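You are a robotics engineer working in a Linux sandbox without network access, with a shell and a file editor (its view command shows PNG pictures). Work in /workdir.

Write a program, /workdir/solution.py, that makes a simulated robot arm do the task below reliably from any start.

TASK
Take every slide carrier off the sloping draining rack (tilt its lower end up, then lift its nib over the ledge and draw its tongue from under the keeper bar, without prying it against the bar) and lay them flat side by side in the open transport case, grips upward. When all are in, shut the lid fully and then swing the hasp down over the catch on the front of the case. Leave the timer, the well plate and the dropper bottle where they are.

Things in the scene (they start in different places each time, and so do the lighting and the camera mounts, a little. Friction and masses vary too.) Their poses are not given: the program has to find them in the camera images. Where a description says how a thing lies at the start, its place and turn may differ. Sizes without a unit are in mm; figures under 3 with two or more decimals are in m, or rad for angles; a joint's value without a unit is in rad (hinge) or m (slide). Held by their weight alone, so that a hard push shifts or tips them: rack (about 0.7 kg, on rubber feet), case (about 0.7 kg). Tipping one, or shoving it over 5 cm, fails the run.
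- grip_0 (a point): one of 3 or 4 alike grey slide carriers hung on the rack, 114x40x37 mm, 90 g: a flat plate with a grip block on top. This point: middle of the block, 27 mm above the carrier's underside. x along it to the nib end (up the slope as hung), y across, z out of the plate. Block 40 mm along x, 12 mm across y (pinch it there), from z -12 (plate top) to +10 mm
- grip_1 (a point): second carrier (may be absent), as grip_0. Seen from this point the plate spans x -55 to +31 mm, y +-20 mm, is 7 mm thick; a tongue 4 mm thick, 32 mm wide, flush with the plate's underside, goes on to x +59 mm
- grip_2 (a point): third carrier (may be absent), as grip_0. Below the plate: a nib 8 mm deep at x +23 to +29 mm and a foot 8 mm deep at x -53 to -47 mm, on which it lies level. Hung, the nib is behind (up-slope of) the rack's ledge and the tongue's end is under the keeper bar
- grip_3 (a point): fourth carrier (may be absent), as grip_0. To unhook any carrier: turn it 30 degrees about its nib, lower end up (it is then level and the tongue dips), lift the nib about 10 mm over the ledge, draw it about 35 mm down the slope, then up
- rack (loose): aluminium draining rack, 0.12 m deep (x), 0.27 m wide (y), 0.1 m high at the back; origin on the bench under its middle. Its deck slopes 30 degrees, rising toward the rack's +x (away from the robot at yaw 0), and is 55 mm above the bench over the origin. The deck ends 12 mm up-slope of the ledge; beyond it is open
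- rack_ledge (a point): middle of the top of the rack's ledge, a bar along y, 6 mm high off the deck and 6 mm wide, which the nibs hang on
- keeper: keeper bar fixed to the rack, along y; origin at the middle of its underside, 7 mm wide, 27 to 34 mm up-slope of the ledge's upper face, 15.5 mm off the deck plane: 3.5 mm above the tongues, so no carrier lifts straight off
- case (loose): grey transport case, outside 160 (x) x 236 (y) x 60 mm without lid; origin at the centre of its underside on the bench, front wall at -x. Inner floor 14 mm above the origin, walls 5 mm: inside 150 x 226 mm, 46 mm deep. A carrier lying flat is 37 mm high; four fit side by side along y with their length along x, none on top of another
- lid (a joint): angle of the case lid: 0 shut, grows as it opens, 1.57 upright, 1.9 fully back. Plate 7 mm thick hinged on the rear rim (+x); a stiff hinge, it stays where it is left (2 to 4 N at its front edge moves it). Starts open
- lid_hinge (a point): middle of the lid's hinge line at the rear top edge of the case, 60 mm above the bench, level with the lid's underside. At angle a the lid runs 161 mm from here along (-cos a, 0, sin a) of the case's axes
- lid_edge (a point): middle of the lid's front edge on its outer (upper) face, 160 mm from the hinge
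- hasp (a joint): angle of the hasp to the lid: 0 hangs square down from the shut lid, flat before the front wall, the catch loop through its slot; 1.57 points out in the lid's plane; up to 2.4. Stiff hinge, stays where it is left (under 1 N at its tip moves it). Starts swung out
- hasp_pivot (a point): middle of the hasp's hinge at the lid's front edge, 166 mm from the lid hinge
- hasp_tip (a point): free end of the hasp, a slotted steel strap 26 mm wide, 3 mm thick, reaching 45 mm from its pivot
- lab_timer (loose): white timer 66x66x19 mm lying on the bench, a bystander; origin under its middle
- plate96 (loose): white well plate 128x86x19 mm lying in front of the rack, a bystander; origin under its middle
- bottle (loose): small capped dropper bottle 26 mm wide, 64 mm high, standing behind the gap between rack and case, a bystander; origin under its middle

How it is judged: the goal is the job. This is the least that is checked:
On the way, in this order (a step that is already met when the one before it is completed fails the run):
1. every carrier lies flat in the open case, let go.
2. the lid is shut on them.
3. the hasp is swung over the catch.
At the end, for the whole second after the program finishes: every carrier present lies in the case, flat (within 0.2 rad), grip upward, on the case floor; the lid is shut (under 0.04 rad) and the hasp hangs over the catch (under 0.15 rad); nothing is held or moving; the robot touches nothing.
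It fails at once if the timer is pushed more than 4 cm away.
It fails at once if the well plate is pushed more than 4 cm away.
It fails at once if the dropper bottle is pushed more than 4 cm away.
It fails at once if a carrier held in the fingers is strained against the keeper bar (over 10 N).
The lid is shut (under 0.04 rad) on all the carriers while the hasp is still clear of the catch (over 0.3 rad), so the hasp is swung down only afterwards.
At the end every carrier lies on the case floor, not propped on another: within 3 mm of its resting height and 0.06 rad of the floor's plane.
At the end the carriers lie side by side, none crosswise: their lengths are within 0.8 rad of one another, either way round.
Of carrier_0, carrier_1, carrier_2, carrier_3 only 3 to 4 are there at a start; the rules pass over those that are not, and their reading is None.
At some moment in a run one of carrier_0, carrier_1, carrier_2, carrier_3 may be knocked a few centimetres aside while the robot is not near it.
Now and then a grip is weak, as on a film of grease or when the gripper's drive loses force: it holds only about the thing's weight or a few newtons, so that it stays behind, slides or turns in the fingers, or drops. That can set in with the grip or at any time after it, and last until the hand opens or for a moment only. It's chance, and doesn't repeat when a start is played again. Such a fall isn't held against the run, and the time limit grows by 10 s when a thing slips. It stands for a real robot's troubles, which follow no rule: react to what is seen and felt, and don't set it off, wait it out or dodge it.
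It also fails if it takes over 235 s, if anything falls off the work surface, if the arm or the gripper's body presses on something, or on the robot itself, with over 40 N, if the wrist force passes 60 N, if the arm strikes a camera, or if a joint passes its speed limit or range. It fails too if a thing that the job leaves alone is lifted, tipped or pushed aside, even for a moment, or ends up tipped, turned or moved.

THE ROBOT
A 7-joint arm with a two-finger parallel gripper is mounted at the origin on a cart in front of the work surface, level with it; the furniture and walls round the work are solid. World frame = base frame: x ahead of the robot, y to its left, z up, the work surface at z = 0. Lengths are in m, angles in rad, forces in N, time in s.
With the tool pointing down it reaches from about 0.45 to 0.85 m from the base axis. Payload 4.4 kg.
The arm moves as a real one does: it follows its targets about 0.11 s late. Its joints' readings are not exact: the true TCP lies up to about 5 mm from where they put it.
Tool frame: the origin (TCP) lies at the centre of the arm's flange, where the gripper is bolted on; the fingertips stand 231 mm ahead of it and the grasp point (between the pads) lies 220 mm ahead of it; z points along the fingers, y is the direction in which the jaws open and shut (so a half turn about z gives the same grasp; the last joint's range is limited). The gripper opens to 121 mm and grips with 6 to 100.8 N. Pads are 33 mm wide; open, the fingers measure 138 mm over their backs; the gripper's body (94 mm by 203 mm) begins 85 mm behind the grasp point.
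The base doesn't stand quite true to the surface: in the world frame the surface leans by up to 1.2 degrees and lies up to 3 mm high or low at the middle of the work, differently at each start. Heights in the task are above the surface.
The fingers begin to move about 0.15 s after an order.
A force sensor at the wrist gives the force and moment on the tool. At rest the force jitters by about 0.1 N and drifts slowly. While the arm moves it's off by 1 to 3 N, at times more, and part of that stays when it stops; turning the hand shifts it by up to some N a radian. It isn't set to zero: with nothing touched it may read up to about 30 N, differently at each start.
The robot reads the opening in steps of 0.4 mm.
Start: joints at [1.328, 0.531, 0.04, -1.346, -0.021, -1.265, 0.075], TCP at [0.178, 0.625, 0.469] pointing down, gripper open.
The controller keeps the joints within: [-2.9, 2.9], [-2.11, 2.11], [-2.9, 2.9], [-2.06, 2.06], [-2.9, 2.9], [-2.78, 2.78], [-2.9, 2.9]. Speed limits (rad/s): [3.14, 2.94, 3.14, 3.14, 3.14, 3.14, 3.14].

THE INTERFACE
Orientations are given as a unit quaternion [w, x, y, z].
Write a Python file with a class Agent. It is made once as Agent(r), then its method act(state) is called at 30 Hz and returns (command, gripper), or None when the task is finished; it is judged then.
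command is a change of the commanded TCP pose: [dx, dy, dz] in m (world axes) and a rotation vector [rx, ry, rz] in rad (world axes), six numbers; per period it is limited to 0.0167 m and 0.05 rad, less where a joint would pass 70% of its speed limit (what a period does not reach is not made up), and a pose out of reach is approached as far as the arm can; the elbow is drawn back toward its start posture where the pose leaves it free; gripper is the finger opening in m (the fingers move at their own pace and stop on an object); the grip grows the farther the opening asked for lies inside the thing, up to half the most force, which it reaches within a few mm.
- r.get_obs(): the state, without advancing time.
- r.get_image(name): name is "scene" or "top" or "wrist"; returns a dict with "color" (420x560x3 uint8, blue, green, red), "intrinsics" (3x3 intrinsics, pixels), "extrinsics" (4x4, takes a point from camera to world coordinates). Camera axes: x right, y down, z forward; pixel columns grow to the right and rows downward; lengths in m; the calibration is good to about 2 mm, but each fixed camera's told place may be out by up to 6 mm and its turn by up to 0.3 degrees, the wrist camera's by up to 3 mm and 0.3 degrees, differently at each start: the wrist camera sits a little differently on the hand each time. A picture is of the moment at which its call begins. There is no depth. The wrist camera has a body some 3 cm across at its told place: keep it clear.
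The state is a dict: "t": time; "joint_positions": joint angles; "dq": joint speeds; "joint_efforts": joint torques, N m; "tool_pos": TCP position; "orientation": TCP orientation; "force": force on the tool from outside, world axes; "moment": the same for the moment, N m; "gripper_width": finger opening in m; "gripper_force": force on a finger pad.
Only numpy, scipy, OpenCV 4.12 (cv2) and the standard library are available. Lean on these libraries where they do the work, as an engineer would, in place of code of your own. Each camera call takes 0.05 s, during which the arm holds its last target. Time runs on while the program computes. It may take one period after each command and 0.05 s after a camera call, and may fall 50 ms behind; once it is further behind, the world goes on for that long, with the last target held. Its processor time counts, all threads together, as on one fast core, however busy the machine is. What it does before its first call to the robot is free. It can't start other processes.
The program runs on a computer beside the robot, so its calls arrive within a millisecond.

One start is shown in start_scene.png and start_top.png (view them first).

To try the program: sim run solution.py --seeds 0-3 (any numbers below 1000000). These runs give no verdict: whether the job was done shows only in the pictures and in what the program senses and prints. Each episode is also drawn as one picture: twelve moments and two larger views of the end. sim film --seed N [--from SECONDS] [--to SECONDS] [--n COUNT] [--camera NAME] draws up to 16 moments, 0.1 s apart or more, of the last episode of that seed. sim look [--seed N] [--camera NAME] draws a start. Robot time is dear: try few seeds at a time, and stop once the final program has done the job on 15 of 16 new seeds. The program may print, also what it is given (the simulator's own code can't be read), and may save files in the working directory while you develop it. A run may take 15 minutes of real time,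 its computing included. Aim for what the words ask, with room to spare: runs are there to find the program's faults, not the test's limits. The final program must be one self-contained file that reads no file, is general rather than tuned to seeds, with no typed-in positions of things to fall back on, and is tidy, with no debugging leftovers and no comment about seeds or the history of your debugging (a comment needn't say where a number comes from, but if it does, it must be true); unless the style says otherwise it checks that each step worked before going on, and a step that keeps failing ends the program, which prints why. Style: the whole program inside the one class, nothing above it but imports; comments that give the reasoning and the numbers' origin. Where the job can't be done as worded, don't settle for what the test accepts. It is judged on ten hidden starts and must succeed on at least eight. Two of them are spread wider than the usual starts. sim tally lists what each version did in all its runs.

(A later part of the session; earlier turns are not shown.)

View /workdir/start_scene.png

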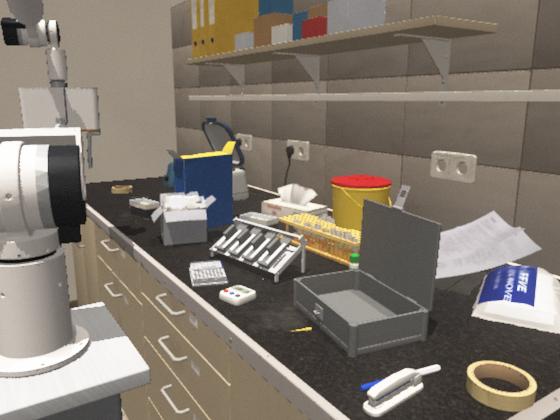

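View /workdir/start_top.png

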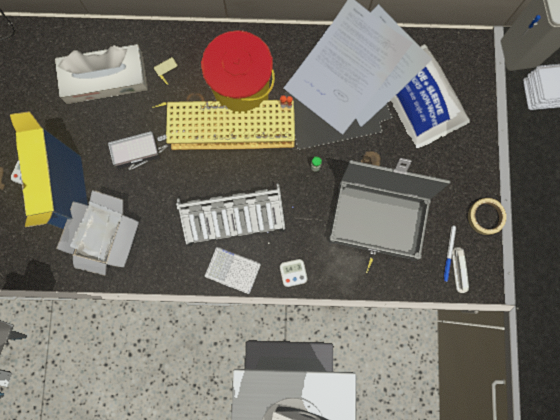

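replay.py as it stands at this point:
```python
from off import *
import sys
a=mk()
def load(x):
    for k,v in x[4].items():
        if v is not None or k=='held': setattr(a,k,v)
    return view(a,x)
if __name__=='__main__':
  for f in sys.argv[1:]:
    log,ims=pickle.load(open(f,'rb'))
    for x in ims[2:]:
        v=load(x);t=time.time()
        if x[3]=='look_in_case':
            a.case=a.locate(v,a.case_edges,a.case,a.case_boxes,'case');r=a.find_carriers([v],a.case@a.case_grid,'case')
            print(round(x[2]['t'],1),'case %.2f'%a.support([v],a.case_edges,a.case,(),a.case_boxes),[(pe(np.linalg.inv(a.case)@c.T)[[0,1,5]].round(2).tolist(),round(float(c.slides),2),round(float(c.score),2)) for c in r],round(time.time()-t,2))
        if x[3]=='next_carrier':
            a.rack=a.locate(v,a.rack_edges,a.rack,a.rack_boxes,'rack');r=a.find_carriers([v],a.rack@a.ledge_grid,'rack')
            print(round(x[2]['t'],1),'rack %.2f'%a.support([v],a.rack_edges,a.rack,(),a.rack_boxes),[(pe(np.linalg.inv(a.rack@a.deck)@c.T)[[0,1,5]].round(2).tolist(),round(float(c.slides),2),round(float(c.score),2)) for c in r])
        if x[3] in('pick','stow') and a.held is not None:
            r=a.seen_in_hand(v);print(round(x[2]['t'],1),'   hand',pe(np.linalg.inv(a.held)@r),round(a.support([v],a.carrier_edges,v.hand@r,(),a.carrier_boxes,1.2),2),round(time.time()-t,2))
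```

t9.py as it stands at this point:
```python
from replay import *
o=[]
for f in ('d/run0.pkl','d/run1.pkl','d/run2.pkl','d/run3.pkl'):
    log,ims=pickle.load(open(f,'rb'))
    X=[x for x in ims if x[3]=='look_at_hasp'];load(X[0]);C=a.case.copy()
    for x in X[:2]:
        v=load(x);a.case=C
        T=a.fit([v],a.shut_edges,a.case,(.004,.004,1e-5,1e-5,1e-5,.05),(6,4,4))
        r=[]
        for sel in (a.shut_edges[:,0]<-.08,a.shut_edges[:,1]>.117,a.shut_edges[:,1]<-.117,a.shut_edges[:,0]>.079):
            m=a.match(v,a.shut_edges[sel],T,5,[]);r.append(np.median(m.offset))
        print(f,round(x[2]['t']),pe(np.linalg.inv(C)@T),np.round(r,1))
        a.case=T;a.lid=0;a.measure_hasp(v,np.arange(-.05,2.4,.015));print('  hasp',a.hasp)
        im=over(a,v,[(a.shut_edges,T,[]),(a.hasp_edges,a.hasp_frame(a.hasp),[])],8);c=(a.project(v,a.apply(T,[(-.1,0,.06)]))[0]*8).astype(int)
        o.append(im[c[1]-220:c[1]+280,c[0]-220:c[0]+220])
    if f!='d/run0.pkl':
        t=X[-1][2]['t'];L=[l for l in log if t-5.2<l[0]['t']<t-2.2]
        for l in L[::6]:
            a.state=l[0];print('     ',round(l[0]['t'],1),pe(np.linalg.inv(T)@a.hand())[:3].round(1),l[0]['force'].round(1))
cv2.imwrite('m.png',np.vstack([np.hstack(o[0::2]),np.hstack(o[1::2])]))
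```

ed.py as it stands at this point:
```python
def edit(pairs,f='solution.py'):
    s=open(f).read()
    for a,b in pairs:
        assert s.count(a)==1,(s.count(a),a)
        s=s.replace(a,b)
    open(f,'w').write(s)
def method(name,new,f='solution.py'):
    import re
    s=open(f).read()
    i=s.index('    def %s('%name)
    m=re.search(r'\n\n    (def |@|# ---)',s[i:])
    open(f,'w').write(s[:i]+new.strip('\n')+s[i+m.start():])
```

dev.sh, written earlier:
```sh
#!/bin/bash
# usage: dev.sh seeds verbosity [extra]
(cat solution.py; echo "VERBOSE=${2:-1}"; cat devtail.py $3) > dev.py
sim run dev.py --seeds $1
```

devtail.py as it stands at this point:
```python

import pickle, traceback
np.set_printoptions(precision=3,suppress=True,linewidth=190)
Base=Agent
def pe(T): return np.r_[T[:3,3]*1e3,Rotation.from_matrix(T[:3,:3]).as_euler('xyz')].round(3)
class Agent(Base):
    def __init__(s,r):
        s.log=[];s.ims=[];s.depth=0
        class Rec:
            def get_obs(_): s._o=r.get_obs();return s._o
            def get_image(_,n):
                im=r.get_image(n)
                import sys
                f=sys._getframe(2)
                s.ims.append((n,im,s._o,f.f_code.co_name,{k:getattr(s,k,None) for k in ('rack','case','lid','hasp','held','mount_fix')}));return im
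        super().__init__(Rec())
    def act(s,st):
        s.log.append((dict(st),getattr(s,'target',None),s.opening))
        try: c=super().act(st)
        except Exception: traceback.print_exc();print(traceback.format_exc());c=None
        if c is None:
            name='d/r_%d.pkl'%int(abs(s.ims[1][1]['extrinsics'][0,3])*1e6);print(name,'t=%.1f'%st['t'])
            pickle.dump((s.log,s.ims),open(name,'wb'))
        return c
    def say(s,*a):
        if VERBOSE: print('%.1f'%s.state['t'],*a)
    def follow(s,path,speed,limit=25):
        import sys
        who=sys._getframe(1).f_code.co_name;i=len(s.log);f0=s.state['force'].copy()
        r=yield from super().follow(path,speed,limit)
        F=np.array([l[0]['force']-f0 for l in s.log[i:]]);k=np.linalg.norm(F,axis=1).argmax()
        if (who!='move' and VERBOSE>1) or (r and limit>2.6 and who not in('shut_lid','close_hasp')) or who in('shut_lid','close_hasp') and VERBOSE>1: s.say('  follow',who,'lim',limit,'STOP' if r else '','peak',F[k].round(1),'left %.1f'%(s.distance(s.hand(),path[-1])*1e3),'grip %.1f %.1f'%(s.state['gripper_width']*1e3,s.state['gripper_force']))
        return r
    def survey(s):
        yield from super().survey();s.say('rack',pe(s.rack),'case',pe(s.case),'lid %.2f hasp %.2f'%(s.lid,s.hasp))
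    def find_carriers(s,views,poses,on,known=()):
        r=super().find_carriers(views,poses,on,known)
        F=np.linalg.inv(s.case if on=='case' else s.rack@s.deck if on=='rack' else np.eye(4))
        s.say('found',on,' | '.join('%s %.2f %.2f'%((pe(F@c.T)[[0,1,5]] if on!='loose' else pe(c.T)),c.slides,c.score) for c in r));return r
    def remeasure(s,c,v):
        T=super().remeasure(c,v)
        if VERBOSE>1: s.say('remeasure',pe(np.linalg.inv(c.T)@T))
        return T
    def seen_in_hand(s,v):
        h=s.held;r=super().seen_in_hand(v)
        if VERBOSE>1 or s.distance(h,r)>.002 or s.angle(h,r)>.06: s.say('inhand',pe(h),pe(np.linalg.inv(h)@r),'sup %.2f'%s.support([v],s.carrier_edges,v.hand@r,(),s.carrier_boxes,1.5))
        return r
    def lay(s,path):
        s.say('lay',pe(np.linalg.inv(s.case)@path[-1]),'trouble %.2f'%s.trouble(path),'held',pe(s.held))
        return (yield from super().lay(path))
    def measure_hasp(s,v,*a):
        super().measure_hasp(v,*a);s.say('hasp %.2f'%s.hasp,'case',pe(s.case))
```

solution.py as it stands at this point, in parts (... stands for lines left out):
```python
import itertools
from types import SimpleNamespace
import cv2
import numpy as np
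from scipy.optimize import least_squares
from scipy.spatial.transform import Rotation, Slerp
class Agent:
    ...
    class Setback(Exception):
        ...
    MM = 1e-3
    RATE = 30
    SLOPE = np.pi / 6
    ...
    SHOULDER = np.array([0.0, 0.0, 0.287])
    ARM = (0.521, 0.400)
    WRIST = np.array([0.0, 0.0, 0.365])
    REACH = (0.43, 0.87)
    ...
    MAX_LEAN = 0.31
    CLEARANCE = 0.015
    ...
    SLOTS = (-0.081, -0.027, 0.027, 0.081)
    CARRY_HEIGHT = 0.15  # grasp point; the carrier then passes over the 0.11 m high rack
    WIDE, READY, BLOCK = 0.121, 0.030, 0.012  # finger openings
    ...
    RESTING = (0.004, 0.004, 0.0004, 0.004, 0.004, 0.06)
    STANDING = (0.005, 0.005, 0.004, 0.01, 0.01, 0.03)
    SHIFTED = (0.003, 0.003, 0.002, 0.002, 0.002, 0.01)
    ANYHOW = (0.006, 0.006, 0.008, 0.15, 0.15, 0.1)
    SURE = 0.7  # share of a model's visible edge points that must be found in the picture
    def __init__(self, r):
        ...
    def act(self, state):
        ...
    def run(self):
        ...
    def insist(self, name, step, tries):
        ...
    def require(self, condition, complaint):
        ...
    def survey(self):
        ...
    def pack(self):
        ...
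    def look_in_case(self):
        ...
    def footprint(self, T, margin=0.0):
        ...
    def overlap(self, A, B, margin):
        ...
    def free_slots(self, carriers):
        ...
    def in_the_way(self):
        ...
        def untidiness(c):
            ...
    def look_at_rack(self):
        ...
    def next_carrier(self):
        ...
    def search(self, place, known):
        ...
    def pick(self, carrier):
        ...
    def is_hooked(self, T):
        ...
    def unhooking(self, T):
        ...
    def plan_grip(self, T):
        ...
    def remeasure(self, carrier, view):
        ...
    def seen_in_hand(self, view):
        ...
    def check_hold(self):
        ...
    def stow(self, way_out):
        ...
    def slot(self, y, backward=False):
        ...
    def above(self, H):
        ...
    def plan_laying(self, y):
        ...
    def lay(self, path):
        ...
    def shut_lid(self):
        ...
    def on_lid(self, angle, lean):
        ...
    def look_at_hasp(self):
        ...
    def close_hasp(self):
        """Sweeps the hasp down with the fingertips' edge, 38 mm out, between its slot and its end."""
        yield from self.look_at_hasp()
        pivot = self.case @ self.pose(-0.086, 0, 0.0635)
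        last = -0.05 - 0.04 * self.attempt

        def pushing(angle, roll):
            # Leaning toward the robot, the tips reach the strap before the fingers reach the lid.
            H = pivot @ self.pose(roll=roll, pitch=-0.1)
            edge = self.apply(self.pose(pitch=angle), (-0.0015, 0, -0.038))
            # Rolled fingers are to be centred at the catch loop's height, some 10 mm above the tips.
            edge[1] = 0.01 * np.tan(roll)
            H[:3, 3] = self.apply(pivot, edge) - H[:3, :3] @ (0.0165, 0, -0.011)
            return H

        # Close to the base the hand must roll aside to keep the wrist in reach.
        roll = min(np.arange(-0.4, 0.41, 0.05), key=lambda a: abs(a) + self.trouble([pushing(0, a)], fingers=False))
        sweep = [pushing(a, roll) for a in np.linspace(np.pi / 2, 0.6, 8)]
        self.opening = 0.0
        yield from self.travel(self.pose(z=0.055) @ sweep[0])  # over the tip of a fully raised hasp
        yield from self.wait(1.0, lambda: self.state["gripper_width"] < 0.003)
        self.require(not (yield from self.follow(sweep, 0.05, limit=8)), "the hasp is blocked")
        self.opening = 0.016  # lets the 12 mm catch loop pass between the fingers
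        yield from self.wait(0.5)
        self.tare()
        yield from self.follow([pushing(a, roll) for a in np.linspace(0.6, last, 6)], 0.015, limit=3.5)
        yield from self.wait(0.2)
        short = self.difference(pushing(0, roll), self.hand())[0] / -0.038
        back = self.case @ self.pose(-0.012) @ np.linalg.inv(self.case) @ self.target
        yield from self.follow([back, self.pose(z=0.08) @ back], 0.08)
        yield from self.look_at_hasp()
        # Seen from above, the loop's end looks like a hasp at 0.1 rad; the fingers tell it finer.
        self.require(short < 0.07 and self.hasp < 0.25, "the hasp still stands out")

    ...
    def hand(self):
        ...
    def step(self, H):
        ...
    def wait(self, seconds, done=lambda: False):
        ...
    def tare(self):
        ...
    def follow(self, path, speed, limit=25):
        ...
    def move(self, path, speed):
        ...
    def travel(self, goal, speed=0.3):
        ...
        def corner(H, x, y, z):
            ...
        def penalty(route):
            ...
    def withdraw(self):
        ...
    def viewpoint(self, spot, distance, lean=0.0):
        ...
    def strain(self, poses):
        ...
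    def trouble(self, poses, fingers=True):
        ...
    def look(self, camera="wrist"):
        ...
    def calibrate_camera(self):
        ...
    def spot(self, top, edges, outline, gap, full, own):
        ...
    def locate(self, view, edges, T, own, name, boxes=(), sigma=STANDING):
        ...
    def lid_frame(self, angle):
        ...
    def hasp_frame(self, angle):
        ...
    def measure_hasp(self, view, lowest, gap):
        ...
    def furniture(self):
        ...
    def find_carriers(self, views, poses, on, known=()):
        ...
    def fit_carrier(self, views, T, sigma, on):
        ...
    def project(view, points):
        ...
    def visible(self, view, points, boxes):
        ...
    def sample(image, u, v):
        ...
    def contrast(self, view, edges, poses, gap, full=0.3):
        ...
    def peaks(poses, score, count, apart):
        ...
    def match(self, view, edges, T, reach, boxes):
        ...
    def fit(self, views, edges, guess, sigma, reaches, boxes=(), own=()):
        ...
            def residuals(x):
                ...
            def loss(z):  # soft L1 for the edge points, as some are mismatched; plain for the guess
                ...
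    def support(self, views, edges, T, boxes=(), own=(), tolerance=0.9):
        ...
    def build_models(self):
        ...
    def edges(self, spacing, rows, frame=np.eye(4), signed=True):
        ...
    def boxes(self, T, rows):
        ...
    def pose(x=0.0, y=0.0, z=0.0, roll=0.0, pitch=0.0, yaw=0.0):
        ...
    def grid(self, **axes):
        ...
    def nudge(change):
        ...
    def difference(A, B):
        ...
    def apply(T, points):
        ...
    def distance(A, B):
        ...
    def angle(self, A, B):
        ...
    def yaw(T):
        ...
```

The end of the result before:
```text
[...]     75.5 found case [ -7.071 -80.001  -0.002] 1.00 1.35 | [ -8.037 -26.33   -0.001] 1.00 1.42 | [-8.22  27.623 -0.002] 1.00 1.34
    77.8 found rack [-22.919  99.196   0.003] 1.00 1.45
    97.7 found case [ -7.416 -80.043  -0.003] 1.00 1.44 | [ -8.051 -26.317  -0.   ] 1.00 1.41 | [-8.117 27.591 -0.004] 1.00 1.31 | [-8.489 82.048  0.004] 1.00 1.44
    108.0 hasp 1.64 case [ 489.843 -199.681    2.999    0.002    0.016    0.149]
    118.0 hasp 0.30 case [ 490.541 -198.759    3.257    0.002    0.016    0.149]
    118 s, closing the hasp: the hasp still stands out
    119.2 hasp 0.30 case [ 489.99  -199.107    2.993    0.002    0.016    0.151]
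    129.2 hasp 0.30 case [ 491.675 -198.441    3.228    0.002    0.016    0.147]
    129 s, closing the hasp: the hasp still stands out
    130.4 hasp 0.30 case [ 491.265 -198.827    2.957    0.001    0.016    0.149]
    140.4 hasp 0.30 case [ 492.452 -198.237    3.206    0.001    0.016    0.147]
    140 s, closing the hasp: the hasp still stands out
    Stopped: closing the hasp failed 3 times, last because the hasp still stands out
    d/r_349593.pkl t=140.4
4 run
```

```bash
cd /workdir; cp d/r_356064.pkl d/run0.pkl; cp d/r_342938.pkl d/run7.pkl; cp d/r_341150.pkl d/run8.pkl; cp d/r_349593.pkl d/run9.pkl; cat > t9.py <<'E'
from replay import *
o=[]
for f in ('d/run0.pkl','d/run7.pkl','d/run8.pkl','d/run9.pkl'):
    log,ims=pickle.load(open(f,'rb'))
    X=[x for x in ims if x[3]=='look_at_hasp']
    for x in X[:2]:
        v=load(x);a.case=a.locate(v,a.shut_edges,a.case,(),'l',sigma=a.SHIFTED);T=a.case
        a.lid=0;a.measure_hasp(v,0,.0012);print('  hasp',a.hasp,a.apply(np.linalg.inv(T),v.eye),a.support([v],a.shut_edges,T))
        im=over(a,v,[(a.shut_edges,T,[]),(a.hasp_edges,a.hasp_frame(0),[])],8);c=(a.project(v,a.apply(T,[(-.1,0,.06)]))[0]*8).astype(int)
        o.append(im[c[1]-220:c[1]+280,c[0]-220:c[0]+220])
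    t=X[1][2]['t'];L=[l for l in log if t-3.6<l[0]['t']<t-2.2]
    for l in L[::5]:
        a.state=l[0];print('     ',round(l[0]['t'],1),pe(np.linalg.inv(T)@a.hand()).round(2),l[0]['force'].round(1))
cv2.imwrite('m.png',np.vstack([np.hstack(o[0::2]),np.hstack(o[1::2])]))
log,ims=pickle.load(open('d/run8.pkl','rb'))
print([(round(l[0]['t'],1),round(l[0]['gripper_width']*1e3,1),round(l[0]['gripper_force'],1)) for l in log[::2] if 58.3<l[0]['t']<59.8])
E
python3 t9.py
```

View /workdir/m.png

```text
  hasp 1.94 [-0.0185  0.0055  0.4258] 0.872093023255814
  hasp 0.24 [-0.0187  0.0048  0.4279] 0.872093023255814
      98.6 [-103.55   -1.13   34.73   -0.     -0.1    -0.  ] [ 7.6  1.3 -9.5]
      98.8 [-103.57   -1.11   34.73   -0.     -0.1    -0.  ] [ 7.8  1.4 -9.3]
      98.9 [-108.34    0.6    33.98    0.     -0.1     0.  ] [ 8.2  2.  -9.4]
      99.1 [-116.45   -0.74   40.48    0.     -0.1    -0.  ] [ 7.4  0.8 -8.9]
      99.3 [-116.1    -0.97   54.42   -0.     -0.1    -0.  ] [ 7.3  1.2 -9.2]
      99.4 [-115.94   -0.48   67.6    -0.     -0.1    -0.  ] [ 8.1  1.5 -9.3]
      99.6 [-116.13   -0.28   80.66   -0.     -0.1     0.  ] [ 7.4  1.6 -9.2]
      99.8 [-116.31   -0.12   93.78   -0.     -0.1    -0.  ] [ 7.8  1.2 -9.7]
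      99.9 [-116.46    0.04  106.86   -0.     -0.1    -0.  ] [ 8.1  1.6 -9.3]
  hasp 0.8200000000000001 [0.0168 0.0044 0.4238] 0.9411764705882353
  hasp 0.34 [0.0164 0.0034 0.4246] 0.9827586206896551
      96.9 [-103.51   -0.95   34.76    0.1    -0.1     0.  ] [ 1.6 -8.6  0.4]
      97.0 [-112.46    0.02   34.89    0.1    -0.1     0.  ] [ 0.3 -7.9 -1. ]
      97.2 [-116.76   -0.64   45.95    0.1    -0.1    -0.  ] [ 0.8 -8.1 -0.2]
      97.4 [-115.47   -0.73   59.95    0.1    -0.1    -0.  ] [ 1.4 -8.   0.1]
      97.5 [-115.32   -0.41   72.99    0.1    -0.1     0.  ] [ 1.8 -7.6  0.5]
      97.7 [-115.34   -0.24   86.03    0.1    -0.1     0.  ] [ 1.1 -8.1  0.8]
      97.9 [-115.33   -0.09   99.15    0.1    -0.1    -0.  ] [ 1.6 -8.1  0.6]
      98.0 [-115.2    -0.07  111.52    0.1    -0.1     0.  ] [ 1.2 -7.6  1.1]
      98.2 [-115.06    0.05  115.1     0.1    -0.1     0.  ] [ 1.6 -7.8  0.2]
  hasp 1.12 [0.0168 0.0044 0.4233] 1.0
  hasp 0.34 [0.0175 0.0032 0.4248] 0.8953488372093024
      110.2 [-112.31    0.27   34.84    0.25   -0.1     0.  ] [-3.2  5.1  3.8]
      110.4 [-116.04   -1.11   46.01    0.25   -0.1    -0.  ] [-2.   4.5  4.9]
      110.5 [-115.21   -1.19   59.9     0.25   -0.1    -0.  ] [-1.9  4.9  4.8]
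      110.7 [-115.39   -1.12   72.93    0.25   -0.1     0.  ] [-1.6  4.8  4.9]
      110.9 [-115.64   -1.19   85.97    0.25   -0.1     0.  ] [-1.3  5.2  4.6]
      111.0 [-115.84   -1.27   99.09    0.25   -0.1     0.  ] [-1.8  4.1  4.7]
      111.2 [-115.89   -1.42  111.46    0.25   -0.1     0.  ] [-1.2  4.6  5.3]
      111.4 [-115.84   -1.33  115.04    0.25   -0.1     0.  ] [-1.9  4.8  4.9]
      111.5 [-116.03   -1.25  115.31    0.25   -0.1    -0.  ] [-1.6  4.4  4.3]
  hasp 1.6400000000000001 [-0.0023  0.0064  0.4255] 1.0
  hasp 0.3 [-0.0023  0.0053  0.4262] 1.0
      114.4 [-104.08   -0.89   34.45    0.     -0.1     0.  ] [-7.9 -4.6 -3.2]
      114.6 [-104.52   -0.35   34.26    0.     -0.1     0.  ] [-4.5 -3.6 -4.9]
      114.7 [-114.24   -0.03   35.86    0.     -0.1     0.  ] [-6.7 -4.2 -6. ]
      114.9 [-116.81   -1.04   48.63    0.     -0.1    -0.  ] [-6.  -3.2 -5. ]
      115.1 [-116.16   -0.92   62.23   -0.     -0.1     0.  ] [-5.1 -4.2 -4.7]
      115.2 [-116.36   -0.76   75.25   -0.     -0.1     0.  ] [-5.5 -4.1 -5.2]
      115.4 [-116.63   -0.77   88.34   -0.     -0.1     0.  ] [-5.5 -4.2 -4.3]
      115.6 [-116.88   -0.78  101.47   -0.     -0.1     0.  ] [-5.2 -3.8 -4.5]
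      115.7 [-116.88   -0.99  112.88   -0.     -0.1     0.  ] [-5.6 -3.4 -3.8]
[(58.3, 29.9, 0.0), (58.4, 29.9, 0.0), (58.5, 26.5, 0.0), (58.5, 17.4, 0.0), (58.6, 11.7, 50.4), (58.7, 11.7, 50.4), (58.7, 11.7, 50.4), (58.8, 12.1, 13.0), (58.9, 12.1, 11.2), (58.9, 12.1, 11.1), (59.0, 12.1, 11.1), (59.1, 12.1, 11.1), (59.1, 12.5, 0.0), (59.2, 19.7, 0.0), (59.3, 27.2, 0.0), (59.3, 29.5, 0.0), (59.4, 29.9, 0.0), (59.5, 29.9, 0.0), (59.5, 29.9, 0.0), (59.6, 29.9, 0.0), (59.7, 29.9, 0.0), (59.7, 29.9, 0.0), (59.8, 29.9, 0.0)]
```

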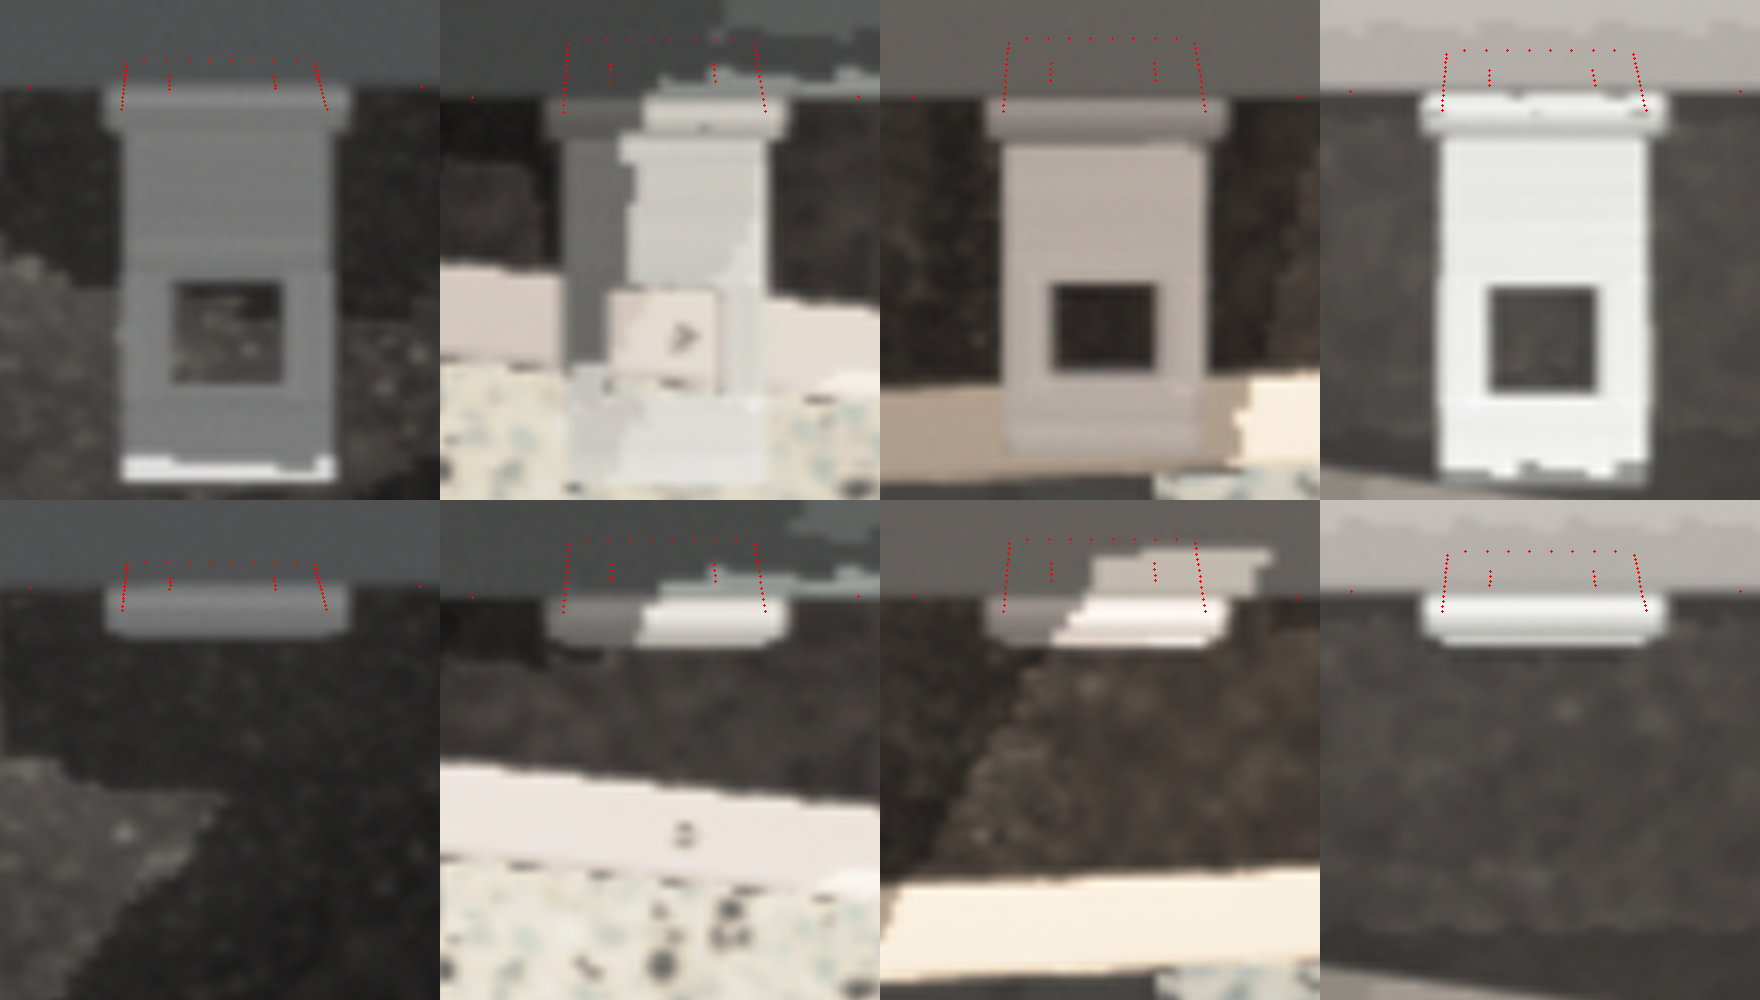

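```bash
cd /workdir; python3 - <<'E'
from ed import *
edit([('''        # Seen from above, the loop's end looks like a hasp at 0.1 rad; the fingers tell it finer.
        self.require(short < 0.07 and self.hasp < 0.25, "the hasp still stands out")''',
'''        # From above its own hinge hides a hasp under about 0.35 rad.  So the picture tells that the
        # fingers took it with them past 0.6 rad, and where they ended tells how far it went.
        self.require(self.hasp < 0.5 and short < 0.07, "the hasp still stands out")''')])
edit([('''        if c is None:
''','''        if c is None:
            s.r.get_image('scene');s.r.get_image('top')
''')],'devtail.py')
E
cat > inject.py <<'E'

Dev=Agent
class Agent(Dev):
    PLAN=PLANS
    def __init__(s,r):
        super().__init__(r);s.n=0;s.was=False;s.open_for=0;s.todo=None
    def act(s,st):
        c=super().act(st)
        if c is None: return c
        if s.todo is None and hasattr(s,'rack'): s.todo=list(s.PLAN[int(s.rack[0,3]*1e3)%len(s.PLAN)]);print('PLAN',s.todo)
        held=s.held is not None
        if held and not s.was: s.n+=1;s.H0=s.hand()
        s.was=held
        if held and s.todo and s.n%2==1 and s.open_for==0:
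            H=s.hand();k=s.todo[0];y=(np.linalg.inv(s.case)@H)[1,3];d=(np.linalg.inv(s.rack)@H-np.linalg.inv(s.rack)@s.H0)[:3,3]
            go={'turn':d[2]>.008,'draw':d[0]<0 and d[2]>.02,'lift':H[2,3]>.135,'railside':(np.linalg.inv(s.rack)@H)[1,3]<-.135,'gap':y<.175,'wall':y<.125,'wall2':y<.11,'slot':abs(y-s.free_slots(s.packed)[0])<.003}[k]
            if go: s.open_for=12;s.todo.pop(0);s.say('INJECT',k,pe(H))
        if s.open_for>0:
            s.open_for-=1
            if s.open_for==0: s.open_for=-30
            return c[0],0.018
        if s.open_for<0: s.open_for+=1
        return c
E
echo "PLANS=[['draw','gap','slot'],['lift','wall','turn'],['railside','wall2','lift'],['wall','lift','gap']]" > plans.py; ./dev.sh 1,4,5,6 1 "plans.py inject.py" | grep -v -e ' lay ' -e 'found rack' | cut -c1-220
```

```text
seed 1: ran (149.49 s, 7.36 s of it while the program computed)
  peaks (forces smoothed over 0.04 s; joint_speed as a share of its limit): {'wrist_N': 15.46, 'joint_speed': 0.34}
  printed:
    0.1 hasp 1.50 case [ 543.847 -200.823   -0.001   -0.       0.      -0.032]
    PLAN ['railside', 'wall2', 'lift']
    2.8 rack [597.603 144.827  -2.774   0.003   0.023   0.027] case [ 543.847 -200.823   -0.001   -0.       0.      -0.032] lid 1.62 hasp 1.50
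    5.8 found case 
    18.2 INJECT railside [535.919   7.352 147.048   0.001   0.198   0.02 ]
    19 s, packing the carriers: the carrier slipped out of the fingers
    21.3 found case 
    27.6 found loose [557.112 -62.239  29.737   0.006   0.061  -0.27 ] 1.00 1.39
    33.0 inhand [ 4.323 -0.    -4.79   0.     0.125  0.   ] [ 2.04  -0.011 -0.193  0.     0.004  0.001] sup 1.00
    42.8 found case [ -9.453 -80.38   -0.   ] 0.96 1.31
    56.6 INJECT wall2 [ 528.09  -102.564  134.776   -0.002    0.075   -0.011]
    57 s, packing the carriers: the carrier slipped out of the fingers
    59.3 found case [ -9.479 -80.382   0.001] 0.98 1.33 | [ 2.078 29.412 -0.492] 1.00 1.33
    73.3 found case [ -9.502 -80.334   0.001] 0.97 1.29 | [-10.212 -26.683   0.001] 1.00 1.41
    85.1 INJECT lift [536.344 173.405 136.234  -0.003   0.207   0.023]
    86 s, packing the carriers: the carrier slipped out of the fingers
    89.4 found case [ -9.529 -80.399  -0.001] 0.94 1.30 | [-10.156 -26.564   0.004] 1.00 1.34
    94.2 found loose [482.014 186.718  43.322   0.015  -0.217   0.02 ] 0.96 1.45
    112.4 found case [ -9.564 -80.439  -0.001] 0.91 1.34 | [-10.253 -26.701   0.001] 0.96 1.38 | [-8.41  27.862  0.002] 1.00 1.28
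    117.1 found loose 
    128.8 hasp 1.46 case [ 543.412 -208.22     0.849    0.002    0.026   -0.032]
    137.8 hasp 0.72 case [ 543.665 -207.755    1.087    0.003    0.026   -0.031]
    138 s, closing the hasp: the hasp still stands out
    139.0 hasp 0.74 case [ 543.614 -207.859    0.819    0.003    0.026   -0.032]
    148.0 hasp 0.16 case [ 544.414 -207.708    0.763    0.002    0.026   -0.032]
    Done: 3 carriers packed, lid shut, hasp over the catch.
    d/r_379639.pkl t=148.0
seed 4: ran (163.13 s, 6.62 s of it while the program computed)
  peaks (forces smoothed over 0.04 s; joint_speed as a share of its limit): {'wrist_N': 23.58, 'joint_speed': 0.34}
  printed:
    0.1 hasp 2.04 case [ 510.043 -255.369    0.001   -0.       0.      -0.121]
    PLAN ['railside', 'wall2', 'lift']
    3.4 rack [627.451 167.466   0.003   0.001   0.015  -0.113] case [ 510.043 -255.369    0.001   -0.       0.      -0.121] lid 1.61 hasp 2.04
    6.9 found case 
    19.6 INJECT railside [547.176  38.227 148.341  -0.003   0.17   -0.115]
    20 s, packing the carriers: the carrier slipped out of the fingers
    23.1 found case 
    29.3 found loose [553.584 -33.097  33.14   -0.028   0.048  -0.316] 1.00 1.50
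    34.8 inhand [ 4.614 -0.    -3.217  0.     0.025  0.   ] [ 2.312  0.077 -0.284  0.     0.004  0.001] sup 1.00
    44.8 found case [ -9.301 -81.143  -0.001] 1.00 1.41
    60.0 INJECT wall2 [ 513.132 -148.671  136.771   -0.006    0.056   -0.116]
    61 s, packing the carriers: the carrier slipped out of the fingers
    62.8 found case [ -9.444 -81.044  -0.001] 1.00 1.46 | [ 2.966 61.912  0.418] 1.00 1.42
    78.2 found case [ -9.22  -81.034   0.001] 1.00 1.41 | [ -8.838 -26.494   0.001] 1.00 1.47
    91.4 INJECT lift [570.042 202.048 137.294  -0.009   0.173  -0.117]
    92 s, packing the carriers: the carrier slipped out of the fingers
    96.1 found case [ -9.261 -81.026   0.   ] 1.00 1.40 | [ -8.857 -26.547   0.002] 1.00 1.45
    101.1 found loose [505.909 191.254  44.207  -0.026  -0.182   0.22 ] 1.00 1.41
    118.9 found case [ -9.438 -81.027  -0.001] 1.00 1.44 | [ -8.872 -26.533   0.001] 1.00 1.45 | [-8.613 27.624  0.001] 1.00 1.47
    142.2 found case [ -9.465 -80.998  -0.001] 1.00 1.43 | [ -8.848 -26.478  -0.001] 0.99 1.44 | [-8.639 27.645  0.   ] 1.00 1.47 | [-9.967 82.294  0.007] 1.00 1.48
    152.5 hasp 1.62 case [ 513.066 -256.258    4.54    -0.003    0.019   -0.114]
    161.6 hasp 0.12 case [ 513.588 -255.741    4.537   -0.003    0.019   -0.116]
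    Done: 4 carriers packed, lid shut, hasp over the catch.
    d/r_374733.pkl t=161.6
seed 5: ran (155.96 s, 8.07 s of it while the program computed)
  peaks (forces smoothed over 0.04 s; joint_speed as a share of its limit): {'wrist_N': 36.1, 'joint_speed': 0.32}
  printed:
    0.1 hasp 1.52 case [ 513.31  -227.421   -0.003    0.      -0.      -0.17 ]
    PLAN ['railside', 'wall2', 'lift']
    3.4 rack [603.373 163.915  -0.875   0.012   0.01   -0.192] case [ 513.31  -227.421   -0.003    0.      -0.      -0.17 ] lid 1.71 hasp 1.52
    6.7 found case 
    14 s, packing the carriers: the grip feels weak
    18.4 found case 
    31.0 INJECT railside [519.119  35.9   145.782   0.018   0.189  -0.184]
    32 s, packing the carriers: the carrier slipped out of the fingers
    34.3 found case 
    40.9 found loose [533.462 -23.708  28.181   0.017   0.035   0.164] 1.00 1.44
    57.0 found case [ -9.598 -80.513  -0.001] 0.81 1.17
    71.2 INJECT wall2 [ 505.184 -123.304  130.458    0.017    0.101   -0.173]
    72 s, packing the carriers: the carrier slipped out of the fingers
    74.1 found case [-8.781 26.893 -0.416] 1.00 1.41 | [ -9.485 -80.555  -0.001] 0.94 1.32
    88.5 found case [ -8.718 -26.383  -0.002] 1.00 1.43 | [ -9.614 -80.433   0.   ] 0.96 1.37
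    101.8 INJECT lift [556.576 246.004 136.899   0.013   0.161  -0.191]
    102 s, packing the carriers: the carrier slipped out of the fingers
    106.5 found case [ -8.639 -26.371   0.003] 0.98 1.32 | [ -9.621 -80.506  -0.   ] 0.93 1.31
    111.5 found loose [481.44  286.819  31.852   0.008  -0.016  -0.192] 0.99 1.40
    128.8 found case [-8.937 27.79  -0.006] 0.99 1.41 | [ -8.686 -26.355   0.001] 1.00 1.41 | [ -9.352 -80.425  -0.001] 0.97 1.31
    133.8 found loose 
    142 s, shutting the lid: the lid is blocked
    148 s, shutting the lid: the lid is blocked
    154 s, shutting the lid: the lid is blocked
    Stopped: shutting the lid failed 3 times, last because the lid is blocked
    d/r_332495.pkl t=154.5
seed 6: stopped at 32.97 s: the arm or the gripper's body pressed on something with over 40 N (gripper body/arm wrist3 on bench_main_c1) (32.97 s, 2.59 s of it while the program computed)
  peaks (forces smoothed over 0.04 s; joint_speed as a share of its limit): {'wrist_N': 41.52, 'joint_speed': 0.44}
  printed:
    0.1 hasp 1.96 case [ 598.425 -235.49     0.004   -0.      -0.      -0.059]
    PLAN ['railside', 'wall2', 'lift']
    3.4 rack [531.846 138.033   1.447   0.003   0.027   0.008] case [ 598.425 -235.49     0.004   -0.      -0.      -0.059] lid 1.49 hasp 1.96
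    6.6 found case 
    19.4 INJECT railside [493.711  -1.729 144.55    0.003   0.194  -0.011]
    20 s, packing the carriers: the carrier slipped out of the fingers
    22.9 found case 
    29.3 found loose [ 494.668 -261.911   40.311    1.073    0.674   -1.716] 0.77 0.88
seed 1 drawn, picture: /workdir/pics/film_24_1.png
seed 4 drawn, picture: /workdir/pics/film_24_4.png
seed 5 drawn, picture: /workdir/pics/film_24_5.png
seed 6 drawn, picture: /workdir/pics/film_24_6.png
4 run
```

```bash
cd /workdir; cp d/r_379639.pkl d/inj1.pkl; cp d/r_374733.pkl d/inj4.pkl; cp d/r_332495.pkl d/inj5.pkl; sim film --seed 6 --from 19 --to 33 --n 12 --camera wrist; sim film --seed 5 --from 136 --to 143 --n 12 --camera scene; python3 - <<'E'
from replay import *
log,ims=pickle.load(open('d/inj5.pkl','rb'));load(ims[-3])
for l in log[::4]:
    if 136.5<l[0]['t']<142: a.state=l[0];print(round(l[0]['t'],1),pe(np.linalg.inv(a.case)@a.hand()).round(2),l[0]['force'].round(1))
log,ims=pickle.load(open('d/inj1.pkl','rb'));o=[]
for x in [x for x in ims if x[3]=='look_at_hasp']:
    v=load(x);a.case=a.locate(v,a.shut_edges,a.case,(),'l',sigma=a.SHIFTED);a.measure_hasp(v,0,.0012);T=a.case
    print(a.contrast(v,a.hasp_edges,a.hasp_frame(np.arange(0,2.4,.1)),.0012,.6).round(2))
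    im=over(a,v,[(a.hasp_edges,a.hasp_frame(a.hasp),[])],6);c=(a.project(v,a.apply(T,[(-.1,0,.06)]))[0]*6).astype(int)
    o.append(im[c[1]-220:c[1]+280,c[0]-220:c[0]+220])
cv2.imwrite('m.png',np.hstack(o))
E
```

```text
picture: /workdir/pics/part_0_6.png
picture: /workdir/pics/part_1_5.png
136.5 [ 97.55  68.98 301.59  -0.    -0.    -0.  ] [ 4.8 -7.2 -2. ]
136.7 [118.6   37.58 306.19  -0.    -0.    -0.  ] [ 5.  -8.1  0.2]
136.8 [135.21  11.77 308.75  -0.    -0.    -0.  ] [ 5.  -9.4 -1.3]
136.9 [141.93   0.75 309.33  -0.     0.    -0.  ] [ 4.1 -9.3 -1.9]
137.1 [142.84   1.61 310.83   0.     0.    -0.  ] [ 4.  -8.2 -1.6]
137.2 [143.5    3.01 312.36  -0.    -0.     0.  ] [ 4.  -8.1 -1.4]
137.3 [143.69   2.89 312.68  -0.    -0.     0.  ] [ 3.8 -8.6 -1.4]
137.5 [143.39   2.48 312.24  -0.    -0.     0.  ] [ 3.9 -8.4 -1.4]
137.6 [143.19   2.17 312.02  -0.    -0.     0.  ] [ 4.1 -8.3 -1.1]
137.7 [143.01   2.05 311.92  -0.    -0.     0.  ] [ 4.3 -8.5 -1.3]
137.9 [143.28   1.88 308.83  -0.    -0.    -0.  ] [ 4.4 -8.3 -1. ]
138.0 [143.33   1.69 298.35  -0.    -0.    -0.  ] [ 4.4 -8.4 -1.1]
138.1 [143.3    1.52 284.59  -0.    -0.    -0.  ] [ 4.1 -8.6 -1.3]
138.3 [143.55   1.28 271.25  -0.    -0.    -0.  ] [ 4.5 -7.8 -1.3]
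138.4 [143.79   1.01 258.31  -0.    -0.    -0.  ] [ 4.7 -8.  -1.2]
138.5 [143.98   0.74 245.38  -0.    -0.    -0.  ] [ 4.2 -8.6 -1.1]
138.7 [144.15   0.49 232.43  -0.    -0.    -0.  ] [ 4.3 -8.1 -1. ]
138.8 [144.14   0.3  220.14   0.    -0.    -0.  ] [ 4.3 -8.3 -2.2]
138.9 [143.98   0.25 214.4    0.     0.     0.  ] [ 3.9 -7.8 -2.1]
139.1 [144.38   0.11 214.19  -0.    -0.     0.  ] [ 4.1 -8.1 -1.6]
139.2 [141.47   0.24 214.54   0.     0.     0.  ] [ 4.3 -8.9 -1.5]
139.3 [133.35   0.84 217.3    0.    -0.     0.  ] [ 4.6 -8.  -1.3]
139.5 [124.55   0.52 219.33  -0.    -0.     0.  ] [ 7.4 -9.1 -3. ]
139.6 [115.17   0.43 219.17  -0.    -0.     0.  ] [ 6.2 -8.6 -0.3]
139.7 [106.19   0.11 218.73  -0.    -0.     0.  ] [ 7.1 -8.9  1.2]
139.9 [ 96.58   0.07 217.16  -0.    -0.     0.  ] [ 7.1 -8.8  1.2]
140.0 [ 87.22   0.11 214.93  -0.    -0.     0.  ] [ 7.4 -9.1  1.5]
140.1 [ 78.17   0.12 212.31  -0.    -0.    -0.  ] [ 6.9 -8.9  0.8]
140.3 [ 69.35   0.06 209.18  -0.    -0.    -0.  ] [ 7.1 -8.8  1.3]
140.4 [ 60.75  -0.08 205.5   -0.    -0.    -0.  ] [ 7.2 -9.2  1.6]
140.5 [ 52.42  -0.26 201.26  -0.    -0.    -0.  ] [ 7.1 -9.2  1.4]
140.7 [ 44.4   -0.47 196.47  -0.    -0.    -0.  ] [ 7.  -9.3  1.3]
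140.8 [ 37.    -0.49 191.22  -0.    -0.    -0.  ] [ 7.6 -8.8  2. ]
140.9 [ 29.68  -0.24 185.32  -0.    -0.    -0.  ] [ 7.  -8.5  1.3]
141.1 [ 22.72   0.01 178.93  -0.    -0.    -0.  ] [ 6.7 -9.1  1.7]
141.2 [ 16.41   0.04 173.35  -0.    -0.     0.  ] [ 8.2 -9.3  5.9]
141.3 [  9.59   0.01 167.67  -0.    -0.     0.  ] [ 7.6 -9.1  4.3]
141.5 [  5.5   -0.3  163.31  -0.    -0.01   0.  ] [ 9.8 -5.2 38.6]
141.6 [  5.21  -0.19 164.51  -0.    -0.01  -0.  ] [ 7.4 -9.5 -0.1]
141.7 [  4.11   0.65 166.7    0.     0.    -0.  ] [ 6.9 -8.7 -5.1]
141.9 [  3.2    0.92 179.08   0.     0.    -0.  ] [ 3.3 -8.1 -1.7]
[0.03 0.06 0.49 0.56 0.56 0.57 0.68 0.59 0.62 0.71 0.72 0.71 0.74 0.77 0.96 0.97 0.96 0.88 0.86 0.91 0.96 0.97 0.78 0.73]
[0.03 0.09 0.16 0.12 0.11 0.16 0.24 0.3  0.3  0.3  0.3  0.3  0.27 0.29 0.29 0.29 0.26 0.24 0.24 0.25 0.29 0.34 0.3  0.3 ]
[0.02 0.06 0.18 0.13 0.11 0.17 0.25 0.31 0.31 0.32 0.3  0.3  0.28 0.27 0.31 0.28 0.24 0.24 0.24 0.25 0.27 0.32 0.3  0.31]
[0.03 0.08 0.26 0.2  0.13 0.16 0.22 0.28 0.32 0.3  0.29 0.28 0.3  0.27 0.27 0.31 0.29 0.27 0.26 0.27 0.31 0.31 0.31 0.29]
```

View /workdir/pics/part_0_6.png

View /workdir/pics/part_1_5.png

View /workdir/m.png

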